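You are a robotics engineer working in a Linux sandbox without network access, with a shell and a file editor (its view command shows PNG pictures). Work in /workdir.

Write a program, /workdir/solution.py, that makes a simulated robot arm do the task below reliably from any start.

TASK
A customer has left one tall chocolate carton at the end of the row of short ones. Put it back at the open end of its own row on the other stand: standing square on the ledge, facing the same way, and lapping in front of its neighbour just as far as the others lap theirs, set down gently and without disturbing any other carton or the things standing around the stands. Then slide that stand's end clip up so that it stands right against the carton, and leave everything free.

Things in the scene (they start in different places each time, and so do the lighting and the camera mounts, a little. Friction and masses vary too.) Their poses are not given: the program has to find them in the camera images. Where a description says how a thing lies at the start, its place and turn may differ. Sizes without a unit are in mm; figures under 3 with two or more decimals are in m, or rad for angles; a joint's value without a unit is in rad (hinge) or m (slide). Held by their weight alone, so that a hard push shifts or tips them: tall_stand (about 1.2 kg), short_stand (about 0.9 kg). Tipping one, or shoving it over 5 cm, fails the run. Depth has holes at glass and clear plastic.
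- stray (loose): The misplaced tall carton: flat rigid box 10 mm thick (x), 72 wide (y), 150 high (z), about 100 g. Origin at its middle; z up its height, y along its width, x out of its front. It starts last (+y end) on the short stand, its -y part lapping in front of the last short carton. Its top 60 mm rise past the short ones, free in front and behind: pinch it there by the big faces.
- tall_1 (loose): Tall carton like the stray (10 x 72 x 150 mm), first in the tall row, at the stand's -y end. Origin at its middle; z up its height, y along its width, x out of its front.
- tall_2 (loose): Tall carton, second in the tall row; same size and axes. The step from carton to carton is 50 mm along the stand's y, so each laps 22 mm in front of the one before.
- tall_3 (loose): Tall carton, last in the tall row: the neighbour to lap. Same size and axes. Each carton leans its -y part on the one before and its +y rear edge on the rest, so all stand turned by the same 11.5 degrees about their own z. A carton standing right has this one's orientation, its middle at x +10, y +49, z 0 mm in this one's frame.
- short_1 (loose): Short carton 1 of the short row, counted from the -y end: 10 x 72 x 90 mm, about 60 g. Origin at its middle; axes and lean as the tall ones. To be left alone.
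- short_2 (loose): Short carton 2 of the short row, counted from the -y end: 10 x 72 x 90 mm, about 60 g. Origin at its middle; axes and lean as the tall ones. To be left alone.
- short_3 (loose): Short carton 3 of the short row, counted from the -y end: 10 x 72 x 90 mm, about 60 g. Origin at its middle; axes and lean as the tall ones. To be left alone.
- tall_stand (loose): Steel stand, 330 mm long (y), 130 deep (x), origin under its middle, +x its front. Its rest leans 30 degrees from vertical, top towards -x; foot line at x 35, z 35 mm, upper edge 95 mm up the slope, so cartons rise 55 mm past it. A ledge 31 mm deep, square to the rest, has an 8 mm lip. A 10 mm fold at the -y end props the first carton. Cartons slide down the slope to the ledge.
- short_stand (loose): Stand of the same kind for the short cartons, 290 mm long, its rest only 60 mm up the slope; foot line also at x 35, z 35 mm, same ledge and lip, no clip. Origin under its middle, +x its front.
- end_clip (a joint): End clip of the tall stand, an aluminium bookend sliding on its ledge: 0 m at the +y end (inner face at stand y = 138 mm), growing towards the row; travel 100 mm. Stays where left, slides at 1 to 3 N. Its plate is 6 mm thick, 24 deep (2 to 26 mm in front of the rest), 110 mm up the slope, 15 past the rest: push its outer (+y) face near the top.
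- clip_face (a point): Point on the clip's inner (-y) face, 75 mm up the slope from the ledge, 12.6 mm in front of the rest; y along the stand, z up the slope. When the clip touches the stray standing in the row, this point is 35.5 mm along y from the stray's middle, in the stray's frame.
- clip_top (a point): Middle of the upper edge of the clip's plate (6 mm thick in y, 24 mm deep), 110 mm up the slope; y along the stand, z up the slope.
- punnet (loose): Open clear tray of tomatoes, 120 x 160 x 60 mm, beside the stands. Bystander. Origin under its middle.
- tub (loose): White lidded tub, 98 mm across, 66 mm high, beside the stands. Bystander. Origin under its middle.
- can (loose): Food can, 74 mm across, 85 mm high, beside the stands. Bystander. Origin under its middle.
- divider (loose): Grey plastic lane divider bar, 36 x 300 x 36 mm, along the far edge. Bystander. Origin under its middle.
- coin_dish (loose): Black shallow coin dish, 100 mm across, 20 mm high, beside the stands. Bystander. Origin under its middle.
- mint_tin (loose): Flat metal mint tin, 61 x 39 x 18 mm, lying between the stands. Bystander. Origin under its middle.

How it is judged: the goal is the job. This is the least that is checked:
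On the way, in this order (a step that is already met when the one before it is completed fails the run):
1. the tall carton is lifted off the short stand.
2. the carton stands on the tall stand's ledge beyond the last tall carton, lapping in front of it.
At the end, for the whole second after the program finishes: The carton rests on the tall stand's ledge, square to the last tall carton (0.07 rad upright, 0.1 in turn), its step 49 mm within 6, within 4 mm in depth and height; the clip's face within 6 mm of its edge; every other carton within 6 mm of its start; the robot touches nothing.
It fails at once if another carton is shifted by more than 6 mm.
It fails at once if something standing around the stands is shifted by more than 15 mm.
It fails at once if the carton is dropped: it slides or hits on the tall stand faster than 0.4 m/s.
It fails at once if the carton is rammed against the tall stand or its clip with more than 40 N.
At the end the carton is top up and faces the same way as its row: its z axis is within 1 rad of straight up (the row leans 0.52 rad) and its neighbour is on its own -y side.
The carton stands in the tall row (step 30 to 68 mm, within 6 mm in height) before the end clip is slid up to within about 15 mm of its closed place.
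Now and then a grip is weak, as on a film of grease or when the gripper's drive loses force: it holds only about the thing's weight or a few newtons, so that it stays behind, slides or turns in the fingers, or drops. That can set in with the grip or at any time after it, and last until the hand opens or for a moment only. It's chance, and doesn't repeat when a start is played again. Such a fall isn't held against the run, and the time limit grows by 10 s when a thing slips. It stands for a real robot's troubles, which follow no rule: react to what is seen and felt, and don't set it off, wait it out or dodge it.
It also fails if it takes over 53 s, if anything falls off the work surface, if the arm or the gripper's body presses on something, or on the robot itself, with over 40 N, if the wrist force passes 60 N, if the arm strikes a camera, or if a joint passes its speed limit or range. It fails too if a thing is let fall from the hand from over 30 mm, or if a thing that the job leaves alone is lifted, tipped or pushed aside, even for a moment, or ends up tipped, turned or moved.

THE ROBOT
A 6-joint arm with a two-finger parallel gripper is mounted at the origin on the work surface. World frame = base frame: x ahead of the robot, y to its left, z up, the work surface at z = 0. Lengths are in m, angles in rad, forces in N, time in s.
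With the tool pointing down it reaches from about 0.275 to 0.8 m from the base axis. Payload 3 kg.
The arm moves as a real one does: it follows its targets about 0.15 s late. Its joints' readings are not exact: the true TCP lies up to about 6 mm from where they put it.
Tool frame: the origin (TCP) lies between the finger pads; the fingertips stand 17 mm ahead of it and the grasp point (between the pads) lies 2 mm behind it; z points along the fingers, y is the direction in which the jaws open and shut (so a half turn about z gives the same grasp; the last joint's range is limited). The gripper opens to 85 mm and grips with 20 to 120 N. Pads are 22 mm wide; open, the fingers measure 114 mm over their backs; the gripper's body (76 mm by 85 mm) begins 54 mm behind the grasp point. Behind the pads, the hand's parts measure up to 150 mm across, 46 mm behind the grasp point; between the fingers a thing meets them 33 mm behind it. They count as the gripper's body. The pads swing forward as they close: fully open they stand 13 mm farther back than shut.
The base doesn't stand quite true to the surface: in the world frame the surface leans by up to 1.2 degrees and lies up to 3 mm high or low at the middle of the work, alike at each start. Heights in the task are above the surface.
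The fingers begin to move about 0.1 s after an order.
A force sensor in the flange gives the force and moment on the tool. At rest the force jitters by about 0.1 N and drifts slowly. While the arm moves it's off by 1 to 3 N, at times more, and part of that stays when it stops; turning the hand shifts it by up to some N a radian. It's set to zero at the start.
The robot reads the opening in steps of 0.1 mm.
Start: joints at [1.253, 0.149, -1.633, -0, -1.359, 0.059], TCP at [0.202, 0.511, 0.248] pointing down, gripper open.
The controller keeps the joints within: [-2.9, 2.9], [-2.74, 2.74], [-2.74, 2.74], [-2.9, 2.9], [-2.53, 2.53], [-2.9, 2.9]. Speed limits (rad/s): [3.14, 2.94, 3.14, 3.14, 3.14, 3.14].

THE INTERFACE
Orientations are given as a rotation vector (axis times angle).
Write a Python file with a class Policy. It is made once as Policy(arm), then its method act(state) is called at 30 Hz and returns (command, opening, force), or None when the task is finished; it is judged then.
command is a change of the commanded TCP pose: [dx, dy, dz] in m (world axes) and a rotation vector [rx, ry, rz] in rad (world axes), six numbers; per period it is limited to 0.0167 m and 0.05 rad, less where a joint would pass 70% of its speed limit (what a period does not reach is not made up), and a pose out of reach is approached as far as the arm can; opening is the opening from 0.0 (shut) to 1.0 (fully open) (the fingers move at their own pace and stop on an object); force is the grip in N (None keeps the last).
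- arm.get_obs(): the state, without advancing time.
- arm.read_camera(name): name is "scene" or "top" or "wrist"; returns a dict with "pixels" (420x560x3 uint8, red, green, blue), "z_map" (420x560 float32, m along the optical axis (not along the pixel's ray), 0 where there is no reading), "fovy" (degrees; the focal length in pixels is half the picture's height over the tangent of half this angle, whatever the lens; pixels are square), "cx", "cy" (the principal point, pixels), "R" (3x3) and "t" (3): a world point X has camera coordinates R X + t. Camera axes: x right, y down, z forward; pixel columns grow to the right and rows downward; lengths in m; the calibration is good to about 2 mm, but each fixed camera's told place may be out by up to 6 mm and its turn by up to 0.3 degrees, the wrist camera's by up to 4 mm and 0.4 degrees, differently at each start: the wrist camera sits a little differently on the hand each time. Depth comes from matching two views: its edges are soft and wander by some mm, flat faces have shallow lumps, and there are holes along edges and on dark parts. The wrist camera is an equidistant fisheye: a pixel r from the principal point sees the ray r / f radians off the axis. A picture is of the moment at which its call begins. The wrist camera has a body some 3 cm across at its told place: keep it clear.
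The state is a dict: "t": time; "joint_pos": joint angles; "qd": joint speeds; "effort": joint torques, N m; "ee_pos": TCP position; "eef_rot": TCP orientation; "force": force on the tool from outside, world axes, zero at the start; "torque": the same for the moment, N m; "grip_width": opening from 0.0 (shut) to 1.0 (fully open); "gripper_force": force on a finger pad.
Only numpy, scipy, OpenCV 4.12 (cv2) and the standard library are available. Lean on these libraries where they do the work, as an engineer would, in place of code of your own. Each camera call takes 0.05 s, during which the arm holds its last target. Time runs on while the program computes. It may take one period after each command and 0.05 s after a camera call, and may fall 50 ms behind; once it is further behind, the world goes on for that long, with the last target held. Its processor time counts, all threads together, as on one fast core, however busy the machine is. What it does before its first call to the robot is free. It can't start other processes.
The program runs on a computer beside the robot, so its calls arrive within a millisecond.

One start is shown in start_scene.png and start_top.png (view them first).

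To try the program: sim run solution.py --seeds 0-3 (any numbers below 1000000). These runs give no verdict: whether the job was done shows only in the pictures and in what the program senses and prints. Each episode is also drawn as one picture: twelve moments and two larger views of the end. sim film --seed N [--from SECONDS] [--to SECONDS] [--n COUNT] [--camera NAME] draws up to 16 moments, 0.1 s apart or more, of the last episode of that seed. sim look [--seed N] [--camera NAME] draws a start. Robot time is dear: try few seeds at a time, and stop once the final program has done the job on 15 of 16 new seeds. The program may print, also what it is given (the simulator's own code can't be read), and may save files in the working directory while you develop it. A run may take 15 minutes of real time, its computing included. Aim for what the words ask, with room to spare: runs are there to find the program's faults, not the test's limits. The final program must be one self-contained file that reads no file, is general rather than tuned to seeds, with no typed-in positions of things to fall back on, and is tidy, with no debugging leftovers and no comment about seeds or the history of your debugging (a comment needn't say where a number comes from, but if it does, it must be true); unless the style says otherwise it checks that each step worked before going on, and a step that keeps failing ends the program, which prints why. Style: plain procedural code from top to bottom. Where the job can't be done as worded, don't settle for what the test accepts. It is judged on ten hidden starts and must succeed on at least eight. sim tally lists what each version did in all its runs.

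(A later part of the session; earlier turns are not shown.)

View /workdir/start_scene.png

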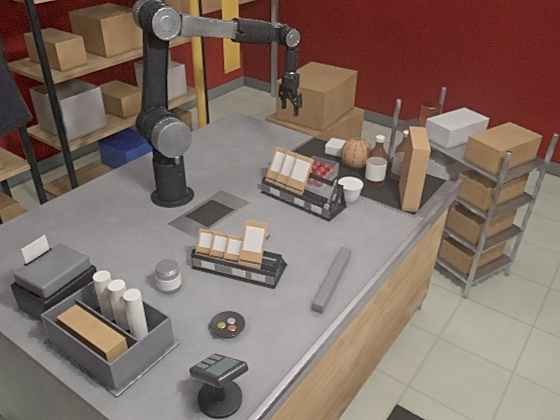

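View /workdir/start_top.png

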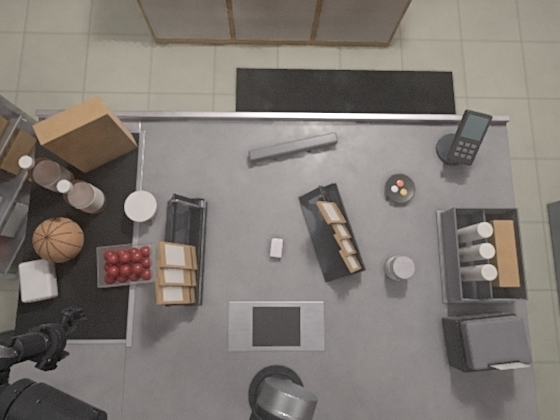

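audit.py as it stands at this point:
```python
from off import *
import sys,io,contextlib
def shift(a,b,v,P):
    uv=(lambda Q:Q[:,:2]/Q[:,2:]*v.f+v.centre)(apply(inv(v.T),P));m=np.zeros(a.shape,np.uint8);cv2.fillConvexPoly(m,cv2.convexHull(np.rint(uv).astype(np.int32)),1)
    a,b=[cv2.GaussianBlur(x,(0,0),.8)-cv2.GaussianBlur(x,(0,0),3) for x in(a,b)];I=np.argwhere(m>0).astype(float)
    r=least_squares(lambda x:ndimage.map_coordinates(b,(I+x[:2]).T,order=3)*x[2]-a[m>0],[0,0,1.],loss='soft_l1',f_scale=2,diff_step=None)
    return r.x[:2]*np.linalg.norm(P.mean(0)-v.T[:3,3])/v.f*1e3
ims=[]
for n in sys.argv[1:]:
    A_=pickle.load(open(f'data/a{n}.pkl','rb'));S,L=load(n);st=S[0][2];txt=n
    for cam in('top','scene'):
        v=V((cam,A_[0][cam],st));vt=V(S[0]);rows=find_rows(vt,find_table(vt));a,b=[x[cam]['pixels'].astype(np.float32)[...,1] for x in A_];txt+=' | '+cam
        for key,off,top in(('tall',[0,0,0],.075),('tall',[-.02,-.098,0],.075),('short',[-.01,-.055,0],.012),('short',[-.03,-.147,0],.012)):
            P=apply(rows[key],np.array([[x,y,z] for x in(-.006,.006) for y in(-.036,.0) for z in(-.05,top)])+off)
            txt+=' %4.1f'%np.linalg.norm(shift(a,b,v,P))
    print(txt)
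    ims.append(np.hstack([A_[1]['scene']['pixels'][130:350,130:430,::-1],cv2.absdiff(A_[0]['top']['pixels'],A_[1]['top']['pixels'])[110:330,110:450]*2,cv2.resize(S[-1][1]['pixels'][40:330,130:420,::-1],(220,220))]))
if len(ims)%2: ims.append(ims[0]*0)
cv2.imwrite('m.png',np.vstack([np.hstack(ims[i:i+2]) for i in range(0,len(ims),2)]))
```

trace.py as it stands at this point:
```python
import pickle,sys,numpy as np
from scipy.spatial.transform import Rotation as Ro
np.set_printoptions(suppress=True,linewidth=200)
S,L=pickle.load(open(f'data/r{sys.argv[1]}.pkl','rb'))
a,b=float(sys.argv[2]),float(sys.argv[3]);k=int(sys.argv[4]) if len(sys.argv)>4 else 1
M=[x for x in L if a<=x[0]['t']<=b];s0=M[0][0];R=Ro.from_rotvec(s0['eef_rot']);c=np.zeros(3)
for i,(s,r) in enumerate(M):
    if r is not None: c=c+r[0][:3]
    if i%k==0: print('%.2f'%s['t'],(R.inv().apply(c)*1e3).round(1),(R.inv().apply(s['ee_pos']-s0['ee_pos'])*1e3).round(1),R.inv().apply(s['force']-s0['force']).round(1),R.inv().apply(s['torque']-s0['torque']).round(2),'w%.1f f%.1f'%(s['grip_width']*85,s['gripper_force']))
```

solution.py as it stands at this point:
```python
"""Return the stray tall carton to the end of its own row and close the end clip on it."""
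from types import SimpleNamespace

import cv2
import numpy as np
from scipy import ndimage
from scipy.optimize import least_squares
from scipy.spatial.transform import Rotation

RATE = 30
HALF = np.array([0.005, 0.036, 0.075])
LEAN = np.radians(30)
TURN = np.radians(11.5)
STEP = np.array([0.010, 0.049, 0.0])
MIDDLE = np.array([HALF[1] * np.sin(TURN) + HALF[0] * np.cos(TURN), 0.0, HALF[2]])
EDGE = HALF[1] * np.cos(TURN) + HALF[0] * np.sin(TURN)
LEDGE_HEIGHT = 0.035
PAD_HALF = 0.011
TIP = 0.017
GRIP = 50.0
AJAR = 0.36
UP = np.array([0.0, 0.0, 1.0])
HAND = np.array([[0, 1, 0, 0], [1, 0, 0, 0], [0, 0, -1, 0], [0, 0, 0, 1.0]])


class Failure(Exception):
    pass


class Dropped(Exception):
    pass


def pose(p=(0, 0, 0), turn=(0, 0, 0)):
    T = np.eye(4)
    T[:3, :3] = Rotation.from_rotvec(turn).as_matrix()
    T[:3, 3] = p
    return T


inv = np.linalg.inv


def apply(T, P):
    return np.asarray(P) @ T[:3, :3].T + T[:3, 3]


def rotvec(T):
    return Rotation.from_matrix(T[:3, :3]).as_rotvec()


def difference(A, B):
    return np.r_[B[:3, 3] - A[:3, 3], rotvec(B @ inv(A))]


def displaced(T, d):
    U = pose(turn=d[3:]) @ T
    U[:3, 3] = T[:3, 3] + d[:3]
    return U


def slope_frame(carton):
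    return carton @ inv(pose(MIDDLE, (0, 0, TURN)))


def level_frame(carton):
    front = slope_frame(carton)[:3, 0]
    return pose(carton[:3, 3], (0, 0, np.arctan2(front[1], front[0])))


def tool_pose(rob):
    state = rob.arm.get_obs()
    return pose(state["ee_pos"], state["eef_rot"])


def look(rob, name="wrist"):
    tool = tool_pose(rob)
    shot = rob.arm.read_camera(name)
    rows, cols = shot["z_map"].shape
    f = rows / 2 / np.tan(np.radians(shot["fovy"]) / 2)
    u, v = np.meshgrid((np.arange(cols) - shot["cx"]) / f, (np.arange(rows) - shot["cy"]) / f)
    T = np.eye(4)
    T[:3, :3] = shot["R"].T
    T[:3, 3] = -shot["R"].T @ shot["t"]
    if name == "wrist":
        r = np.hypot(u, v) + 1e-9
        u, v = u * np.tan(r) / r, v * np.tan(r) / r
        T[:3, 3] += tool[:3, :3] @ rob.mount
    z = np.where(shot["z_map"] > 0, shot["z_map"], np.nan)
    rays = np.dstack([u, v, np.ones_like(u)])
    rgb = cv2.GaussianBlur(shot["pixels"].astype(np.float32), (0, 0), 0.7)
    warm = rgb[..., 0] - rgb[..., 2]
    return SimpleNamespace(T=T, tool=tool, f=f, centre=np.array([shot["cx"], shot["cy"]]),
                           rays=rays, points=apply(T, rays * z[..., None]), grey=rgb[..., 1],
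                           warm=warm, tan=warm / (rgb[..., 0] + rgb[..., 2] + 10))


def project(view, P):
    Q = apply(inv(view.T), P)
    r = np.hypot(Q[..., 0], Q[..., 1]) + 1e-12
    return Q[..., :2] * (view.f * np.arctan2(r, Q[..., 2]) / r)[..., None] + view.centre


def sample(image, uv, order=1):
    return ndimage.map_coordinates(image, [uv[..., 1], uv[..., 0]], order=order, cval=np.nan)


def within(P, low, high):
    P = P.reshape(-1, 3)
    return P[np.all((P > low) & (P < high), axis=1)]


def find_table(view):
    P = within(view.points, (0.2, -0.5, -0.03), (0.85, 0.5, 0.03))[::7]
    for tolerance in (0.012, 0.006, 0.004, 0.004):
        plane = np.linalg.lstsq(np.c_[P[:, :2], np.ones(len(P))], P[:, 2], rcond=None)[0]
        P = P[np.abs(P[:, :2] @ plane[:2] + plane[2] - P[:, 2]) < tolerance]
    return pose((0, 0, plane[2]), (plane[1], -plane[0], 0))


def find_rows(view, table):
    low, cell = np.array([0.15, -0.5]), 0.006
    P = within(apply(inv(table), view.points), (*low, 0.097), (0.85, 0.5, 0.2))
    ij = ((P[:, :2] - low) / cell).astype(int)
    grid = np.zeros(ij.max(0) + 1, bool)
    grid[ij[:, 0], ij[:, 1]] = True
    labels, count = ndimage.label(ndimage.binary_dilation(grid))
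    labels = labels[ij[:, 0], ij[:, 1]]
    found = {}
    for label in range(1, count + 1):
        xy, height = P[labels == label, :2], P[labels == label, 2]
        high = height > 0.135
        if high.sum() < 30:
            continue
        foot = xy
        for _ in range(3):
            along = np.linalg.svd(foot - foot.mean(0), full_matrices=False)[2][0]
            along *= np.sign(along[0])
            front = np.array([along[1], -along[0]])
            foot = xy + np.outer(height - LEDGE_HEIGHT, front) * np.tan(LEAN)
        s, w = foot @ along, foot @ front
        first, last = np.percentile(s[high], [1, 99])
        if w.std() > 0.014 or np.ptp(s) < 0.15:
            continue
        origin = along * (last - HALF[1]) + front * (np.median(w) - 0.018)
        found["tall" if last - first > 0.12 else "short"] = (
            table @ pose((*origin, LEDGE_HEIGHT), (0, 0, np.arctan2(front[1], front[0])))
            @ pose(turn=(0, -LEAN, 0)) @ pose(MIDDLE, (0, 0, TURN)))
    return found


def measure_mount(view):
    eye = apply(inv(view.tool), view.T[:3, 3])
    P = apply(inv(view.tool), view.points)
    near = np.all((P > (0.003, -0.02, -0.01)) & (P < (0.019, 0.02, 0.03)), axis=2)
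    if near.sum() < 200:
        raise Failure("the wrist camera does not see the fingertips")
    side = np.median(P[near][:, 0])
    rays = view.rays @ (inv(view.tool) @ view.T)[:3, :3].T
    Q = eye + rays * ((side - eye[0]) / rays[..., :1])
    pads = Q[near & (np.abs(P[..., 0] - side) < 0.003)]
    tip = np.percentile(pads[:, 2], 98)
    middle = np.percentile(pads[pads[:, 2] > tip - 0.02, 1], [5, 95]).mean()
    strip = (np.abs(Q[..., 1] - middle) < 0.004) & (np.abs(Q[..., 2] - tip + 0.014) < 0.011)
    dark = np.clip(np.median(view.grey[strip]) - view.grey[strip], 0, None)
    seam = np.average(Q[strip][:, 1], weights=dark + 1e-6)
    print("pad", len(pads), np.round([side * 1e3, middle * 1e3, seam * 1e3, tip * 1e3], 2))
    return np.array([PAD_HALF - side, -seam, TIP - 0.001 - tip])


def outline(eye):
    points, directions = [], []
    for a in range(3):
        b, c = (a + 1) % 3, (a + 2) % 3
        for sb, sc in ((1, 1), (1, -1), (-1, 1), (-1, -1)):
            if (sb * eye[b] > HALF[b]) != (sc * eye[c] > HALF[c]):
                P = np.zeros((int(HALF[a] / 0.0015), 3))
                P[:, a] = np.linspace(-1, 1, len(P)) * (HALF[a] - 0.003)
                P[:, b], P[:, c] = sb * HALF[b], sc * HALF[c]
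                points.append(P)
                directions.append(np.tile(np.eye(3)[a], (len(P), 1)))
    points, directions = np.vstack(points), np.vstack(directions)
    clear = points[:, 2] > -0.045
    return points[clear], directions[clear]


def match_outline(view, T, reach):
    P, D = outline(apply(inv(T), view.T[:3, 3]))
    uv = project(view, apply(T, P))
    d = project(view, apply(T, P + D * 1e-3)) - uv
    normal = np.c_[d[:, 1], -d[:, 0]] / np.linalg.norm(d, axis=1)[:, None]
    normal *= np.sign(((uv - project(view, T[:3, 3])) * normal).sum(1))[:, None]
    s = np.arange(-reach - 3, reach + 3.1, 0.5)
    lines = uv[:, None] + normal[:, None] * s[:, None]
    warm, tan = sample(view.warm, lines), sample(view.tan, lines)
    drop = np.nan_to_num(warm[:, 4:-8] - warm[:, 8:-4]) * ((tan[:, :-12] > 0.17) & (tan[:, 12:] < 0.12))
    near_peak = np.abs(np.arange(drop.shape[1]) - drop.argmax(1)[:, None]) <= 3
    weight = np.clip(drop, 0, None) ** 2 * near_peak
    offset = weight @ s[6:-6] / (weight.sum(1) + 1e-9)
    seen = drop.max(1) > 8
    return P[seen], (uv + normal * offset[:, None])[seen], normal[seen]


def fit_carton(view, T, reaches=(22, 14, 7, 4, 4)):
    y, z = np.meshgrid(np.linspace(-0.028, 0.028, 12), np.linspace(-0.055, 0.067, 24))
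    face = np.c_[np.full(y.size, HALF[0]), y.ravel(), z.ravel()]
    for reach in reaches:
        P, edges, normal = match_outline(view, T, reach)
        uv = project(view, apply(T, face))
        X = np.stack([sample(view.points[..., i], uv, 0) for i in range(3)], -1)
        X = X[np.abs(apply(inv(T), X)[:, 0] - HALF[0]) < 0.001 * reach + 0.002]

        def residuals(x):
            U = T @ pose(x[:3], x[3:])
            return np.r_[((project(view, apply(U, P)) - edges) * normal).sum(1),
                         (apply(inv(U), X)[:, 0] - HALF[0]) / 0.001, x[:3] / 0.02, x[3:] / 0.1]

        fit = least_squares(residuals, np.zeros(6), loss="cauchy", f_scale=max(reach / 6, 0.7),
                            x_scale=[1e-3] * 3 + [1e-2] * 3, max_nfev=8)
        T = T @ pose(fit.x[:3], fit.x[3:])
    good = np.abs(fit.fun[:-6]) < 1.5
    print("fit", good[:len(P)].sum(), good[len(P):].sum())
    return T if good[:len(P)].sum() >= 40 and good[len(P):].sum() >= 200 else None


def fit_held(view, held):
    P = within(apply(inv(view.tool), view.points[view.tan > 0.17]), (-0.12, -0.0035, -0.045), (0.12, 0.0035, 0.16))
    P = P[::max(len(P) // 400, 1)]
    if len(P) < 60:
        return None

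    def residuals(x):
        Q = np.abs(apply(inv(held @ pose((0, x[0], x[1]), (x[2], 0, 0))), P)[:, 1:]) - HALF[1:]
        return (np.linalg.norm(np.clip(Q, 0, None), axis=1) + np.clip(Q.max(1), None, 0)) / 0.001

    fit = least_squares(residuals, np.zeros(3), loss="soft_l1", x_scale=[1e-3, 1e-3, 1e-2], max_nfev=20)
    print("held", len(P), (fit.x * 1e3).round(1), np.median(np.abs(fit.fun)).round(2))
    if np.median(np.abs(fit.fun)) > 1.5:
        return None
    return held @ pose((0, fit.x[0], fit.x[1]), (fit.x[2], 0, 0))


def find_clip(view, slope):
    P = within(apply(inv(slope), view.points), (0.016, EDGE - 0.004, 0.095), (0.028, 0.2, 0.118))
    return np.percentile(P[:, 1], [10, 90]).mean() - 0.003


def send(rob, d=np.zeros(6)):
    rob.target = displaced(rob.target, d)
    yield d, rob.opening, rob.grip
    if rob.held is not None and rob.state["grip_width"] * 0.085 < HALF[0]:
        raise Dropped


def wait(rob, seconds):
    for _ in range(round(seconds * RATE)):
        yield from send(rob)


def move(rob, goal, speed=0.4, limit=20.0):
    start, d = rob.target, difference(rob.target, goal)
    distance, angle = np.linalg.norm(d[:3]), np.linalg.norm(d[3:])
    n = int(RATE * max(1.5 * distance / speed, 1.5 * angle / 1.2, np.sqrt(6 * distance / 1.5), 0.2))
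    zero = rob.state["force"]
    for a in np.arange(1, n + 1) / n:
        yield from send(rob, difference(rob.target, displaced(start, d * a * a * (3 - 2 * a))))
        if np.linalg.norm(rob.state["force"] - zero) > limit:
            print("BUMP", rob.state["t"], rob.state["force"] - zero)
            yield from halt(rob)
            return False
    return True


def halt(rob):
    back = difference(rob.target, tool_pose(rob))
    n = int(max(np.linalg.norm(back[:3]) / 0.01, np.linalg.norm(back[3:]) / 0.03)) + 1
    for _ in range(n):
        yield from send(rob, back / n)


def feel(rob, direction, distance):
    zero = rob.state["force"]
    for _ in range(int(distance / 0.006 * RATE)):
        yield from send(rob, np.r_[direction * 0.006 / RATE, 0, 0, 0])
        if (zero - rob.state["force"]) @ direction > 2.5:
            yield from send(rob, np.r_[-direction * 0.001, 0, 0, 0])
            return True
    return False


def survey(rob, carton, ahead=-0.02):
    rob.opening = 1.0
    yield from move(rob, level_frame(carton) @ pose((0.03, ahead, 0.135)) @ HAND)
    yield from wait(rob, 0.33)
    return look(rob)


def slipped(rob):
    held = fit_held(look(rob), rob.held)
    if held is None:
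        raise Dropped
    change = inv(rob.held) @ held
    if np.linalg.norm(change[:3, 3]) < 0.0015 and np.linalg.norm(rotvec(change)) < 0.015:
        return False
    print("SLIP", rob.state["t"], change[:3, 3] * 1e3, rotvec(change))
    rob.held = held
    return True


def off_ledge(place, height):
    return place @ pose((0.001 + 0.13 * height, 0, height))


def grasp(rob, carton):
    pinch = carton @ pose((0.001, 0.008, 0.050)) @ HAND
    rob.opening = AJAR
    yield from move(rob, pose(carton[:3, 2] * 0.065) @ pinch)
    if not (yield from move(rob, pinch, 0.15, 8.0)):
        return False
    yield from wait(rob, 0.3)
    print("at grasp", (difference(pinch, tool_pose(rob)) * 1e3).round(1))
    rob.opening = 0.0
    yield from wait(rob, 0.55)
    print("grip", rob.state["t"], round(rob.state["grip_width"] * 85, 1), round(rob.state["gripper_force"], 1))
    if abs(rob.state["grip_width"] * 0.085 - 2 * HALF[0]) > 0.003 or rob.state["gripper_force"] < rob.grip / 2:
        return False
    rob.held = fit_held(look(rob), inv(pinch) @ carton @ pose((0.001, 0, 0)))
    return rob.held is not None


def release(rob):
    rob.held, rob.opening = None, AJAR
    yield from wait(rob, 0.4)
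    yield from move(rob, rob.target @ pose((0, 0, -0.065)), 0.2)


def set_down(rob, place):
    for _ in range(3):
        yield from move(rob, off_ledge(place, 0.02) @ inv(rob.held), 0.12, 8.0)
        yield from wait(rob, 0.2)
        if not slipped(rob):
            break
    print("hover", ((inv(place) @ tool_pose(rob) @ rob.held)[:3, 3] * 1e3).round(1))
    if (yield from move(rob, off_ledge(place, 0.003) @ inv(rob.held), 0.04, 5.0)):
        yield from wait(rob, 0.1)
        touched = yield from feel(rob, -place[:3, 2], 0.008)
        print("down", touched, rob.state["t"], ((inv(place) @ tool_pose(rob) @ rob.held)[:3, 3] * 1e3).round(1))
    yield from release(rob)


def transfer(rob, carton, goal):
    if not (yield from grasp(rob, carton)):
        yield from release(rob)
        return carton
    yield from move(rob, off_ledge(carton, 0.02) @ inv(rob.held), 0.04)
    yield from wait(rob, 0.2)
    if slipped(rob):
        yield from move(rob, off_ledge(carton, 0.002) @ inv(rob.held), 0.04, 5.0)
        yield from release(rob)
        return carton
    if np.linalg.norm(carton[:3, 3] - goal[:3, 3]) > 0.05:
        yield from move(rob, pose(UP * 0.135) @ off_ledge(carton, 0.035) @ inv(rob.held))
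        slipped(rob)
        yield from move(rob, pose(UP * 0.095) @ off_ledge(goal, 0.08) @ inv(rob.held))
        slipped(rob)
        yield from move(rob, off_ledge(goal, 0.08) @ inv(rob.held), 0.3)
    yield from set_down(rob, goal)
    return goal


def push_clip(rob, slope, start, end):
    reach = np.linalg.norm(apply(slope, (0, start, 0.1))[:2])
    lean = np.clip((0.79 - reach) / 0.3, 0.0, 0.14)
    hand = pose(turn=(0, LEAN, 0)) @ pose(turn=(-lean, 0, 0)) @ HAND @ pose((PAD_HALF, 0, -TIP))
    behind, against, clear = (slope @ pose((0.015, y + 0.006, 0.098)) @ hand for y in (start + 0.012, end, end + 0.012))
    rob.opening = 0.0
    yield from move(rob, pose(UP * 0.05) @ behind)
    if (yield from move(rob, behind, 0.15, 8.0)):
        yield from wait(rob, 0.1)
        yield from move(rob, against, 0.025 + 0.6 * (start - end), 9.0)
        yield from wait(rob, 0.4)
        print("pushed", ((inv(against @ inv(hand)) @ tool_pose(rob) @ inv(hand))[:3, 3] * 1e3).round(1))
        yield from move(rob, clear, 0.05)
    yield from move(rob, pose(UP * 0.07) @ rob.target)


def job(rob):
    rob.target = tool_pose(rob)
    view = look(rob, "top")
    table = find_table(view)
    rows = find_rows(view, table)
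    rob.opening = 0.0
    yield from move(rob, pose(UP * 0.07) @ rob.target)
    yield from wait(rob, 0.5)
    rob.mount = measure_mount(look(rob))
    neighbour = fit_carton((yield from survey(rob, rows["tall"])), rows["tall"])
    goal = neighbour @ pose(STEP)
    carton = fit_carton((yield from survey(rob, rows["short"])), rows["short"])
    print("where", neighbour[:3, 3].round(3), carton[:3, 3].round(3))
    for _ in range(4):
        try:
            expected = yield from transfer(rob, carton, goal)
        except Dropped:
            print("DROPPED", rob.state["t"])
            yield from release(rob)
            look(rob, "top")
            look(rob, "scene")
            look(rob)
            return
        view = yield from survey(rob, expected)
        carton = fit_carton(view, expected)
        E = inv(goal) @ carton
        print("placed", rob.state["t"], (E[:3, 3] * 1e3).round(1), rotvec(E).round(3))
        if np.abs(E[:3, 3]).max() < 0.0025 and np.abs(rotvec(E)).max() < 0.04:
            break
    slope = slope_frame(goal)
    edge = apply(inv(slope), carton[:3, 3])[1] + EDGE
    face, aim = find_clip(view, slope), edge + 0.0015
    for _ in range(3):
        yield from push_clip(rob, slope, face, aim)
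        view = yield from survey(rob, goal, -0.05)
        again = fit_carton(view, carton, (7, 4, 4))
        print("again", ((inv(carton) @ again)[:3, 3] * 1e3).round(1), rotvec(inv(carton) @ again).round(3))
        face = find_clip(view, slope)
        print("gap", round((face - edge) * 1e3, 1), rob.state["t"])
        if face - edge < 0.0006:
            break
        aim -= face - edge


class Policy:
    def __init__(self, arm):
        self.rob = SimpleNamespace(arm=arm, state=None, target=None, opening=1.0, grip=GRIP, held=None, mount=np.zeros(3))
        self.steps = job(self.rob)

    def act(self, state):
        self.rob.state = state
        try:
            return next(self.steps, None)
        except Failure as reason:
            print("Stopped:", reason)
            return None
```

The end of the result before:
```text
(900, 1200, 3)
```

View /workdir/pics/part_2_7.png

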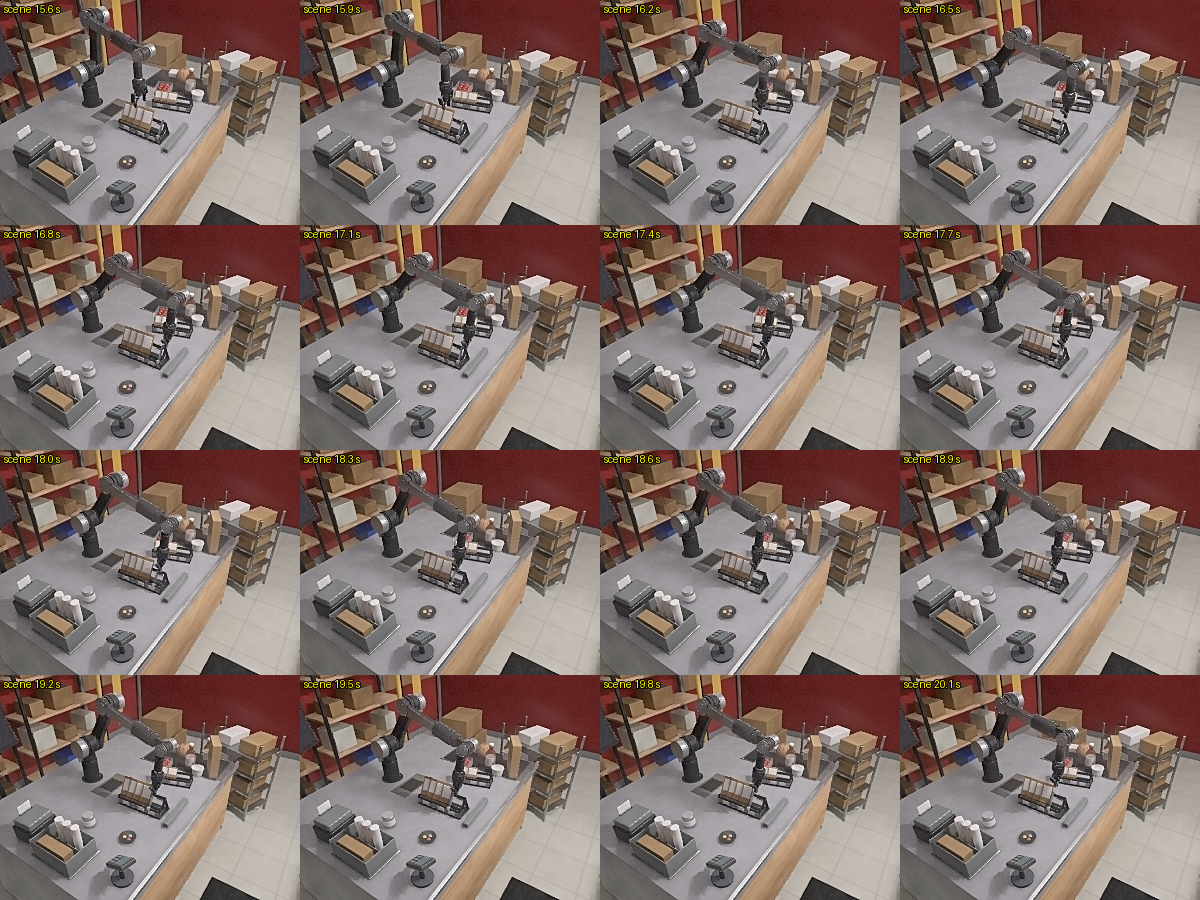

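```bash
cd /workdir; cat > t8.py <<'E'
import cv2,numpy as np
from scipy import ndimage
from scipy.optimize import least_squares
im=cv2.imread('pics/part_2_7.png')[...,1].astype(np.float32)
F=[im[225*(i//4):225*(i//4+1),300*(i%4):300*(i%4+1)] for i in range(16)]
F=[cv2.GaussianBlur(x,(0,0),.7)-cv2.GaussianBlur(x,(0,0),3) for x in F]
I=np.argwhere(np.ones((32,24)))+[100,116]
for i,f in enumerate(F):
    r=least_squares(lambda x:ndimage.map_coordinates(f,(I+x).T.astype(float),order=3)-F[0][tuple(I.T)],[0.01,0.01],loss='soft_l1',f_scale=2);print(round(15.6+.3*i,1),(r.x*6.3).round(1))
E
python3 t8.py
```

```text
15.6 [-0. -0.]
15.9 [ 0.1 -0.2]
16.2 [0.  0.1]
16.5 [0.  0.1]
16.8 [-0.   0.1]
17.1 [-0.1  0.1]
17.4 [-0.   0.1]
17.7 [-0.  0.]
18.0 [ 0.  -0.9]
18.3 [-0.1 -1.5]
18.6 [-0.1 -2.1]
18.9 [-0.1 -2. ]
19.2 [-0.2 -2. ]
19.5 [-0.2 -2.1]
19.8 [-0.1 -2. ]
20.1 [-0.2 -2. ]
```

```bash
cd /workdir; python3 - <<'E'
s=open('solution.py').read()
s=s.replace('''        yield from move(rob, against, 0.025 + 0.6 * (start - end), 9.0)
''','''        d = difference(behind, against)
        n = int(np.linalg.norm(d[:3]) / 0.02 * RATE) + 1
        for _ in range(n):
            yield from send(rob, d / n)
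''')
open('solution.py','w').write(s)
E
cat solution.py hook.py > dev.py; sim run dev.py --seeds 2,7 | grep -v -e held -e ' fit'; python3 audit.py 000636 017503; python3 trace.py 000636 17.3 22 4
```

```text
seed 2: ran (31.73 s)
  peaks (forces smoothed over 0.04 s; joint_speed as a share of its limit): {'wrist_N': 6.19, 'joint_speed': 0.38}
  printed:
    pad 878 [ 7.21  0.32  0.6  12.94]
    where [0.478 0.189 0.108] [ 0.572 -0.285  0.106]
    at grasp [ 0.1  0.1  0.4  0.2 -0.5  0.3]
    grip 7.5333 9.2 48.6
    hover [ 3.5 -0.  20.8]
    down True 14.15 [1.6 0.3 1.6]
    placed 16.05 [-0.4  0.6  0.7] [ 0.002 -0.002 -0.001]
    pushed [0.  0.1 0.8]
    again [ 0.1 -0.4 -0.3] [-0.006  0.001  0.014]
    gap 3.0 22.9333
    pushed [0.3 0.3 0.7]
    again [ 0.1 -0.3 -0.3] [-0.002 -0.001  0.009]
    gap -0.0 27.3833
    END t 27.3833
    saved 000636
seed 7: ran (32.9 s)
  peaks (forces smoothed over 0.04 s; joint_speed as a share of its limit): {'wrist_N': 5.5, 'joint_speed': 0.4}
  printed:
    pad 833 [10.03 -0.89 -1.22 11.81]
    where [ 0.527 -0.085  0.106] [0.609 0.293 0.106]
    at grasp [ 0.2  0.2 -0.1 -0.3  0.   0.1]
    grip 8.1 9.2 49.1
    hover [ 3.9  0.1 20.6]
    BUMP 13.5167 [ 0.14354617 -3.83750714  4.08691663]
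    placed 15.45 [-0.2  1.3  0.4] [-0.    -0.003 -0.   ]
    pushed [0.3 0.2 0.7]
    again [-0.7 -0.8  0.1] [-0.002  0.     0.004]
    gap 1.8 23.2333
    pushed [-0.6  0.4  1. ]
    again [-0.7 -0.6 -0.1] [ 0.002 -0.001  0.006]
    gap -0.0 27.5833
    END t 27.5833
    saved 017503
seed 2 drawn, picture: /workdir/pics/film_20_2.png
seed 7 drawn, picture: /workdir/pics/film_20_7.png
2 run
000636 | top  0.1  0.0  0.3  0.8 | scene  0.2  0.1  0.2  0.2
017503 | top  0.9  0.5  0.2  0.4 | scene  0.2  0.5  0.1  0.0
17.30 [0.1 0.  0.7] [0. 0. 0.] [0. 0. 0.] [0. 0. 0.] w0.0 f0.0
17.43 [-0.6  0.   0.8] [ 0.8  0.7 17. ] [-0.1  0.5  2. ] [ 0.01  0.01 -0.  ] w0.0 f0.0
17.57 [-3.2  0.   1.2] [ 1.2  0.8 20.1] [0.3 0.1 0.2] [-0.    0.01 -0.  ] w0.0 f0.0
17.70 [-5.8  0.   1.5] [-0.6  1.7 24.2] [0.4 0.5 1. ] [-0.01 -0.   -0.01] w0.0 f0.0
17.83 [-8.5  0.   1.9] [-3.2  2.7 25. ] [0.2 0.  0.3] [-0.01  0.01 -0.  ] w0.0 f0.0
17.97 [-11.1  -0.    2.2] [-5.2  3.3 22.4] [0.6 0.2 0.1] [-0.02 -0.   -0.02] w0.0 f0.0
18.10 [-13.7  -0.    2.6] [-7.7  3.7 21.6] [-0.  -0.4  0.4] [-0.   -0.01 -0.  ] w0.0 f0.0
18.23 [-16.4  -0.    2.9] [-10.4   3.6  21.7] [ 0.6 -0.1 -0.3] [-0.02 -0.   -0.01] w0.0 f0.0
18.37 [-19.   -0.    3.3] [-13.2   2.4  21.9] [ 1.   1.1 -0.3] [-0.26  0.27 -0.01] w0.0 f0.7
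18.50 [-21.7  -0.    3.6] [-16.3   1.5  22.3] [1.5 0.5 0.6] [-0.26  0.26 -0.02] w0.0 f0.7
18.63 [-24.3  -0.    4. ] [-19.1   1.1  22.6] [1.7 1.4 0.6] [-0.24  0.26 -0.03] w0.0 f0.7
18.77 [-26.9  -0.    4.3] [-21.8   1.   23. ] [1.9 1.  0.4] [-0.27  0.26 -0.03] w0.0 f0.7
18.90 [-29.6  -0.    4.7] [-24.4   1.   23.4] [1.5 1.  0.6] [-0.28  0.26 -0.03] w0.0 f0.7
19.03 [-32.2  -0.    5. ] [-27.    1.1  23.7] [1.1 1.3 0.6] [-0.25  0.27 -0.02] w0.0 f0.7
19.17 [-34.9  -0.    5.4] [-29.8   0.7  24.1] [1.2 1.  0.3] [-0.26  0.26 -0.02] w0.0 f0.7
19.30 [-37.5  -0.    5.8] [-32.4   0.8  24.5] [ 1.9  1.  -0.1] [-0.24  0.25 -0.02] w0.0 f0.7
19.43 [-40.1  -0.    6.1] [-35.    0.8  24.8] [1.9 1.  0.7] [-0.2   0.25 -0.04] w0.0 f0.7
19.57 [-42.8  -0.    6.5] [-37.7   0.9  25.2] [0.9 0.6 0.9] [-0.18  0.27 -0.01] w0.0 f0.7
19.70 [-45.4  -0.    6.8] [-40.3   0.9  25.5] [1.5 1.4 0.6] [-0.16  0.27 -0.01] w0.0 f0.7
19.83 [-48.   -0.    7.2] [-43.    0.8  25.9] [1.6 1.7 0.5] [-0.26  0.26 -0.03] w0.0 f0.7
19.97 [-50.7  -0.    7.5] [-45.6   0.8  26.2] [2.  0.5 1.5] [-0.22  0.26 -0.04] w0.0 f0.7
20.10 [-53.3  -0.    7.9] [-48.2   0.8  26.6] [1.1 1.4 1.1] [-0.22  0.27 -0.01] w0.0 f0.7
20.23 [-56.   -0.    8.2] [-50.9   0.9  26.9] [2.1 0.4 1. ] [-0.21  0.26 -0.02] w0.0 f0.7
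20.37 [-58.6  -0.    8.6] [-53.5   0.9  27.3] [1.3 1.5 1.4] [-0.19  0.27 -0.02] w0.0 f0.7
20.50 [-61.2  -0.    8.9] [-56.1   1.   27.6] [1.9 0.7 0.9] [-0.18  0.28 -0.03] w0.0 f0.7
20.63 [-63.9  -0.    9.3] [-58.9   0.7  28. ] [1.3 1.  0.3] [-0.25  0.27 -0.03] w0.0 f0.7
20.77 [-63.9  -0.    9.3] [-61.4   0.8  28.3] [1.7 1.2 0.7] [-0.23  0.26 -0.02] w0.0 f0.7
20.90 [-63.9  -0.    9.3] [-62.2   0.7  28.3] [1.1 1.7 0.8] [-0.17  0.25 -0.02] w0.0 f0.6
21.03 [-63.9  -0.    9.3] [-62.2   0.7  28.3] [1.4 1.1 1.3] [-0.19  0.23 -0.02] w0.0 f0.6
21.17 [-59.7  -0.    8.7] [-62.2   0.7  28.3] [1.3 1.4 0.7] [-0.18  0.24 -0.02] w0.0 f0.6
21.30 [-53.2  -0.    7.9] [-61.6   0.3  27.7] [-0.5 -0.2  1.3] [-0.   -0.06 -0.02] w0.0 f0.0
21.43 [-52.5  -0.    4.3] [-54.7  -2.6  25.3] [0.2 0.1 0.3] [ 0.    0.01 -0.  ] w0.0 f0.0
21.57 [-55.7  -0.2 -16.7] [-52.5  -3.3  24.9] [0.  0.6 1.6] [0.   0.02 0.  ] w0.0 f0.0
21.70 [-59.8  -0.4 -43.6] [-54.8  -1.2  15. ] [-0.4  0.6  1.3] [-0.01  0.02  0.  ] w0.0 f0.0
21.83 [-62.4  -0.5 -60.6] [-57.5  -0.9 -10.9] [1.  1.7 1. ] [ 0.01 -0.   -0.  ] w0.0 f0.0
21.97 [-69.3   1.6 -62.1] [-60.   -1.2 -33.3] [-1.   0.9 -0.8] [-0.  0.  0.] w0.0 f0.0
```

```bash
cd /workdir; cat > drop.py <<'E'

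_Q=Policy
class Policy(_Q):
    t0=None; t1=None; delay=None
    def act(s, st):
        r=_Q.act(s,st)
        if s.t0 is None and s.p.rob.held is not None and st['ee_pos'][2]>0.25:
            s.t0=st['t']; s.delay=DELAY.get(s.arm.name,DELAY['*'])
        if r is not None and s.t0 is not None and s.delay<=st['t']-s.t0<s.delay+0.3:
            return r[0],0.15,r[2]
        return r
E
(cat solution.py hook.py; echo "DELAY={'*':0.9,'021897':1.3,'017503':0.5,'022298':1.0}"; cat drop.py) | sed 's/^            print("DROPPED", rob.state\["t"\])/&/' > devd.py; sim run devd.py --seeds 2,3,4,7 | grep -v -e held -e ' fit'; python3 - <<'E'
import pickle,cv2,numpy as np
im=[]
for n in('000636','022298','021897','017503'):
    A=pickle.load(open(f'/workdir/data/a{n}.pkl','rb'))
    im.append(np.vstack([A[1]['scene']['pixels'][130:350,130:430,::-1],A[1]['top']['pixels'][110:330,130:430,::-1]]))
cv2.imwrite('/workdir/m.png',cv2.resize(np.hstack(im),None,fx=1.7,fy=1.7))
E
```

View /workdir/m.png

```text
seed 2: ran (16.27 s)
  peaks (forces smoothed over 0.04 s; joint_speed as a share of its limit): {'wrist_N': 5.75, 'joint_speed': 0.38}
  printed:
    pad 878 [ 7.21  0.32  0.6  12.94]
    where [0.478 0.189 0.108] [ 0.572 -0.285  0.106]
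    at grasp [ 0.1  0.1  0.4  0.2 -0.5  0.3]
    grip 7.5333 9.2 48.6
    DROPPED 10.55
    END t 11.45
    saved 000636
seed 3: ran (17.53 s)
  peaks (forces smoothed over 0.04 s; joint_speed as a share of its limit): {'wrist_N': 7.35, 'joint_speed': 0.41}
  printed:
    pad 758 [10.86  0.01  0.06 11.21]
    where [ 0.381 -0.183  0.11 ] [0.429 0.186 0.109]
    at grasp [ 0.4  0.5  1.3  1.  -1.8  0.3]
    grip 8.3 9.2 49.0
    DROPPED 11.4167
    END t 12.3167
    saved 022298
seed 4: ran (16.37 s)
  peaks (forces smoothed over 0.04 s; joint_speed as a share of its limit): {'wrist_N': 6.05, 'joint_speed': 0.39}
  printed:
    pad 1026 [11.    0.51 -0.13 16.17]
    where [0.473 0.236 0.109] [ 0.499 -0.301  0.108]
    at grasp [ 0.   0.1  0.4  0.3 -0.3  0.2]
    grip 7.5667 9.2 48.6
    DROPPED 10.9833
    END t 11.8833
    saved 021897
seed 7: ran (16.4 s)
  peaks (forces smoothed over 0.04 s; joint_speed as a share of its limit): {'wrist_N': 5.5, 'joint_speed': 0.32}
  printed:
    pad 833 [10.03 -0.89 -1.22 11.81]
    where [ 0.527 -0.085  0.106] [0.609 0.293 0.106]
    at grasp [ 0.2  0.2 -0.1 -0.3  0.   0.1]
    grip 8.1 9.2 49.1
    DROPPED 10.6833
    END t 11.5833
    saved 017503
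seed 2 drawn, picture: /workdir/pics/film_24_2.png
seed 3 drawn, picture: /workdir/pics/film_24_3.png
seed 4 drawn, picture: /workdir/pics/film_24_4.png
seed 7 drawn, picture: /workdir/pics/film_24_7.png
4 run
```

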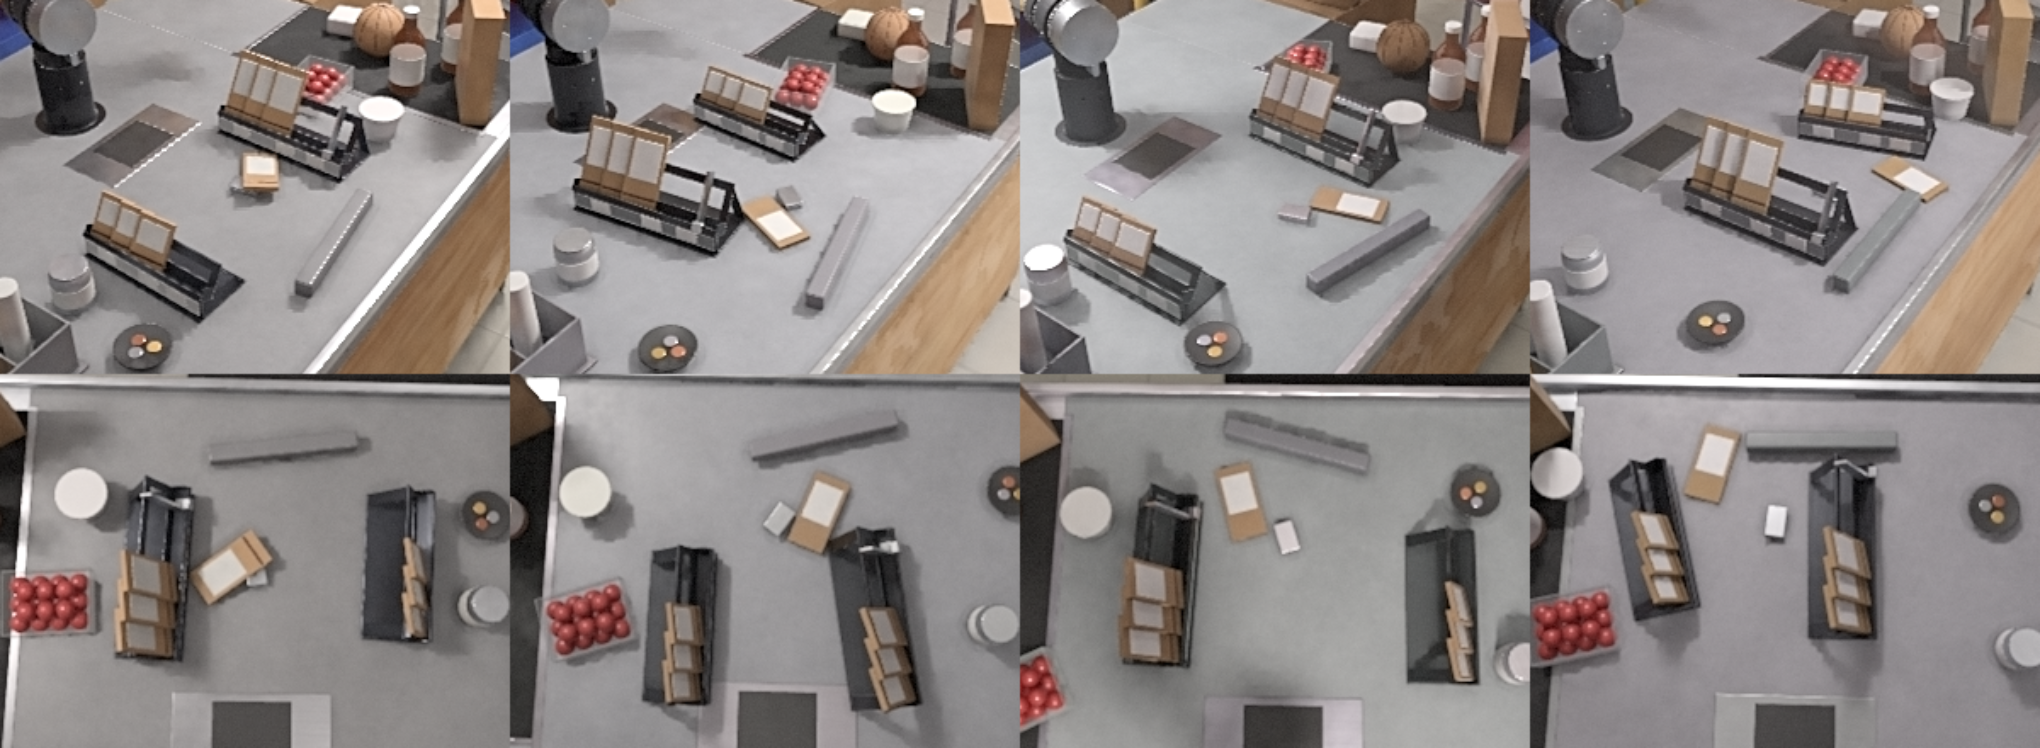

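```bash
cd /workdir; python3 trace.py 018547 10.4 12.1 2 | cut -c1-140; sim film --seed 4 --from 10.6 --to 11.7 --n 12 --camera scene
```

View /workdir/pics/part_3_4.png

```text
10.40 [-0.2  1.  -2.1] [0. 0. 0.] [0. 0. 0.] [0. 0. 0.] w9.2 f48.6
10.47 [-0.7  1.8 -2.6] [ -1.4   5.4 -12. ] [ 1.8 -0.3 -0.5] [-0.    0.04  0.03] w9.2 f48.6
10.58 [-3.6  5.1 -0.5] [ -2.6  12.  -23.9] [ 1.1  1.2 -0.3] [-0.06  0.01  0.  ] w9.5 f26.2
10.65 [-9.2 11.2  3.4] [ -2.8  13.1 -24.7] [ 0.9 -0.9  1.1] [ 0.08 -0.02 -0.02] w9.8 f8.5
10.72 [-17.1  20.    9. ] [ -4.8  14.  -24.7] [0.2 1.  0.2] [-0.07 -0.17 -0.01] w9.2 f49.2
10.78 [-27.   31.1  16.1] [ -9.5  15.8 -22.6] [ 2.2 -0.8 -0.8] [0.13 0.02 0.01] w9.2 f49.1
10.85 [-38.7  44.1  24.4] [-15.6  20.9 -18.2] [ 1.7 -0.5 -0.6] [ 0.11  0.02 -0.02] w9.2 f49.1
10.92 [-51.9  58.7  33.7] [-24.   29.9 -12.3] [ 1.  -0.9 -1.1] [0.13 0.03 0.  ] w9.2 f49.1
10.98 [-66.2  74.6  43.8] [-34.3  41.7  -5.1] [ 0.8 -0.8 -1.3] [ 0.12 -0.01 -0.01] w9.2 f49.1
11.05 [-81.4  91.5  54.6] [-46.2  55.5   3.2] [ 1.8 -0.3 -1.4] [0.09 0.02 0.  ] w9.2 f49.1
11.12 [-97.2 109.1  65.8] [-59.5  70.8  12.5] [ 1.5  0.3 -0.1] [ 0.05 -0.02 -0.03] w9.2 f49.1
11.18 [-113.3  127.    77.2] [-73.9  87.3  22.6] [ 1.8 -1.1  0.9] [0.08 0.02 0.  ] w9.2 f49.1
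11.25 [-129.4  144.9   88.6] [-89.  104.6  33.3] [ 0.9 -1.  -0.6] [ 0.07 -0.02 -0.01] w9.2 f49.1
11.32 [-145.2  162.4   99.8] [-104.6  122.5   44.4] [ 1.3 -0.7 -0.1] [ 0.03  0.   -0.01] w9.2 f49.1
11.38 [-160.4  179.3  110.6] [-120.4  140.5   55.7] [ 0.8 -0.9 -0.3] [ 0.07 -0.06 -0.03] w9.2 f49.1
11.45 [-174.8  195.3  120.7] [-136.1  158.5   66.8] [-0.5 -0.2 -0.2] [ 0.03 -0.06 -0.03] w9.2 f49.1
11.52 [-188.   209.9  130.1] [-151.5  175.9   77.7] [ 1.2 -0.7  0.2] [ 0.05 -0.    0.  ] w9.2 f49.1
11.58 [-199.7  222.9  138.3] [-166.1  192.6   88.1] [ 1.7 -0.7 -0. ] [ 0.04 -0.04 -0.01] w9.2 f49.1
11.65 [-209.6  233.9  145.4] [-179.8  208.1   97.8] [ 1.6  0.3 -0.4] [ 0.05 -0.06 -0.01] w9.2 f49.1
11.72 [-217.5  242.7  151. ] [-192.3  222.3  106.7] [-0.9  1.2  0.4] [ 0.   -0.12 -0.05] w9.2 f49.1
11.78 [-223.   248.9  154.9] [-203.2  234.7  114.4] [-0.9  0.   0.6] [ 0.05 -0.12 -0.03] w9.2 f49.1
11.85 [-226.   252.1  157. ] [-212.4  245.   120.8] [ 0.   0.8 -0.1] [ 0.04 -0.11 -0.02] w9.2 f49.1
11.92 [-226.3  252.1  157.9] [-219.4  253.   125.8] [-0.1  1.1  0.2] [ 0.04 -0.12 -0.03] w9.2 f49.1
12.03 [-225.6  249.2  163. ] [-226.   261.3  131.7] [0.  0.8 0.4] [ 0.01 -0.09 -0.03] w9.2 f49.1
12.10 [-224.4  244.   172. ] [-227.2  262.7  134. ] [ 0.7 -0.2 -0.1] [ 0.06 -0.07 -0.03] w9.2 f49.1
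picture: /workdir/pics/part_3_4.png
```

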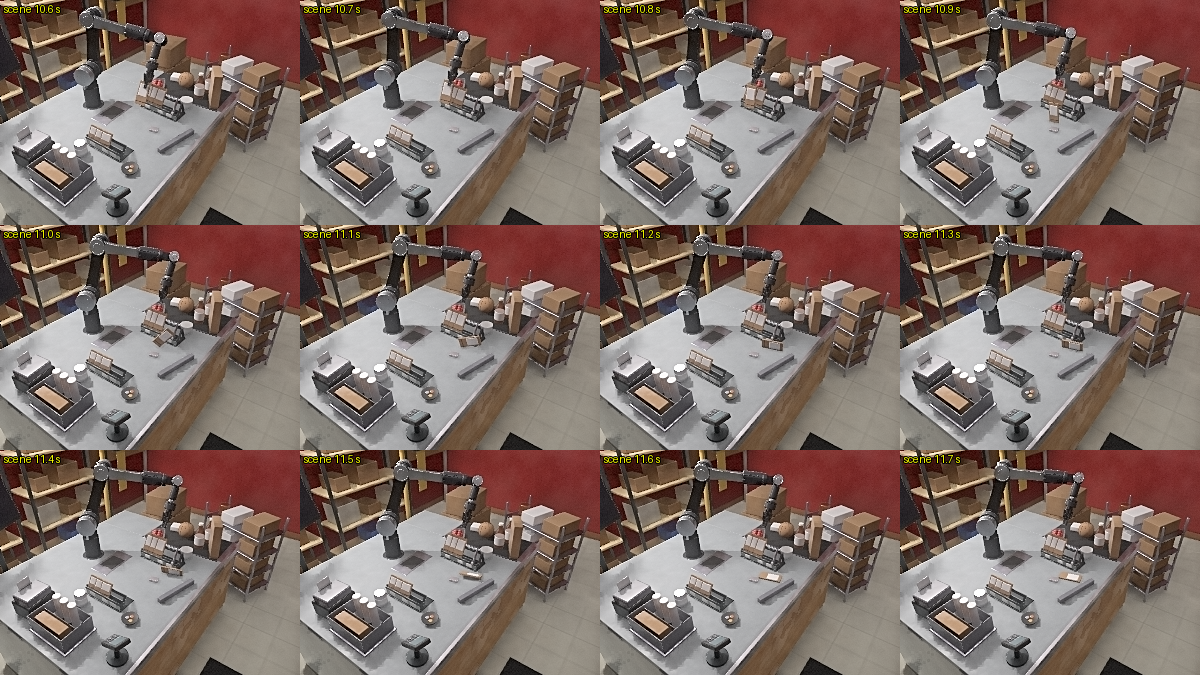

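```bash
cd /workdir; mkdir -p looks; for s in $(seq 100 147); do f=$(sim look --seed $s --camera top | awk '{print $2}'); mv $f looks/$s.png; done; cat > t9.py <<'E'
import cv2,numpy as np,glob
from scipy import ndimage
acc=[]
for f in sorted(glob.glob('looks/*.png')):
    im=cv2.imread(f).astype(float);t=(im[...,2]-im[...,0])/(im[...,2]+im[...,0]+10)>.17;t&=(im[...,1]-im[...,0])>15
    t[:125]=0;t[:,:150]=0;t[:,440:]=0;t[330:]=0
    l,n=ndimage.label(ndimage.binary_closing(t,iterations=3));o=[]
    for i in range(1,n+1):
        P=np.argwhere(l==i)
        if np.ptp(P[:,0])<45 or len(P)<300: continue
        e=P[P[:,0]<P[:,0].min()+12].mean(0);d=np.array([(e[1]-277)/405,(e[0]-211)/405,1])@np.array([[0,-1,0],[-.986,0,-.167],[.167,0,-.986]]);p=np.array([.333,.018,1.333])+d*(0.13-1.333)/d[2]
        o.append(('S' if np.ptp(P[:,0])>68 else 'T',p[0].round(2),p[1].round(2)))
    acc+=o
for k in'ST':print(k,sorted([(float(a[1]),float(a[2])) for a in acc if a[0]==k],key=lambda a:-np.hypot(a[0],a[1]+.17))[:10], min(a[1] for a in acc if a[0]==k))
ims=[cv2.imread(f)[100:340,120:460] for f in sorted(glob.glob('looks/*.png'))]
cv2.imwrite('m.png',cv2.resize(np.vstack([np.hstack(ims[i:i+8]) for i in range(0,48,8)]),None,fx=.75,fy=.75))
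E
python3 t9.py
```

View /workdir/m.png

```text
S [(0.6, 0.27), (0.52, 0.23), (0.51, 0.23), (0.59, -0.08)] 0.51
T [(0.64, 0.27), (0.69, 0.18), (0.48, 0.35), (0.55, 0.27), (0.57, 0.2), (0.51, 0.27), (0.43, 0.34), (0.47, 0.3), (0.53, 0.23), (0.55, 0.2)] 0.38
```

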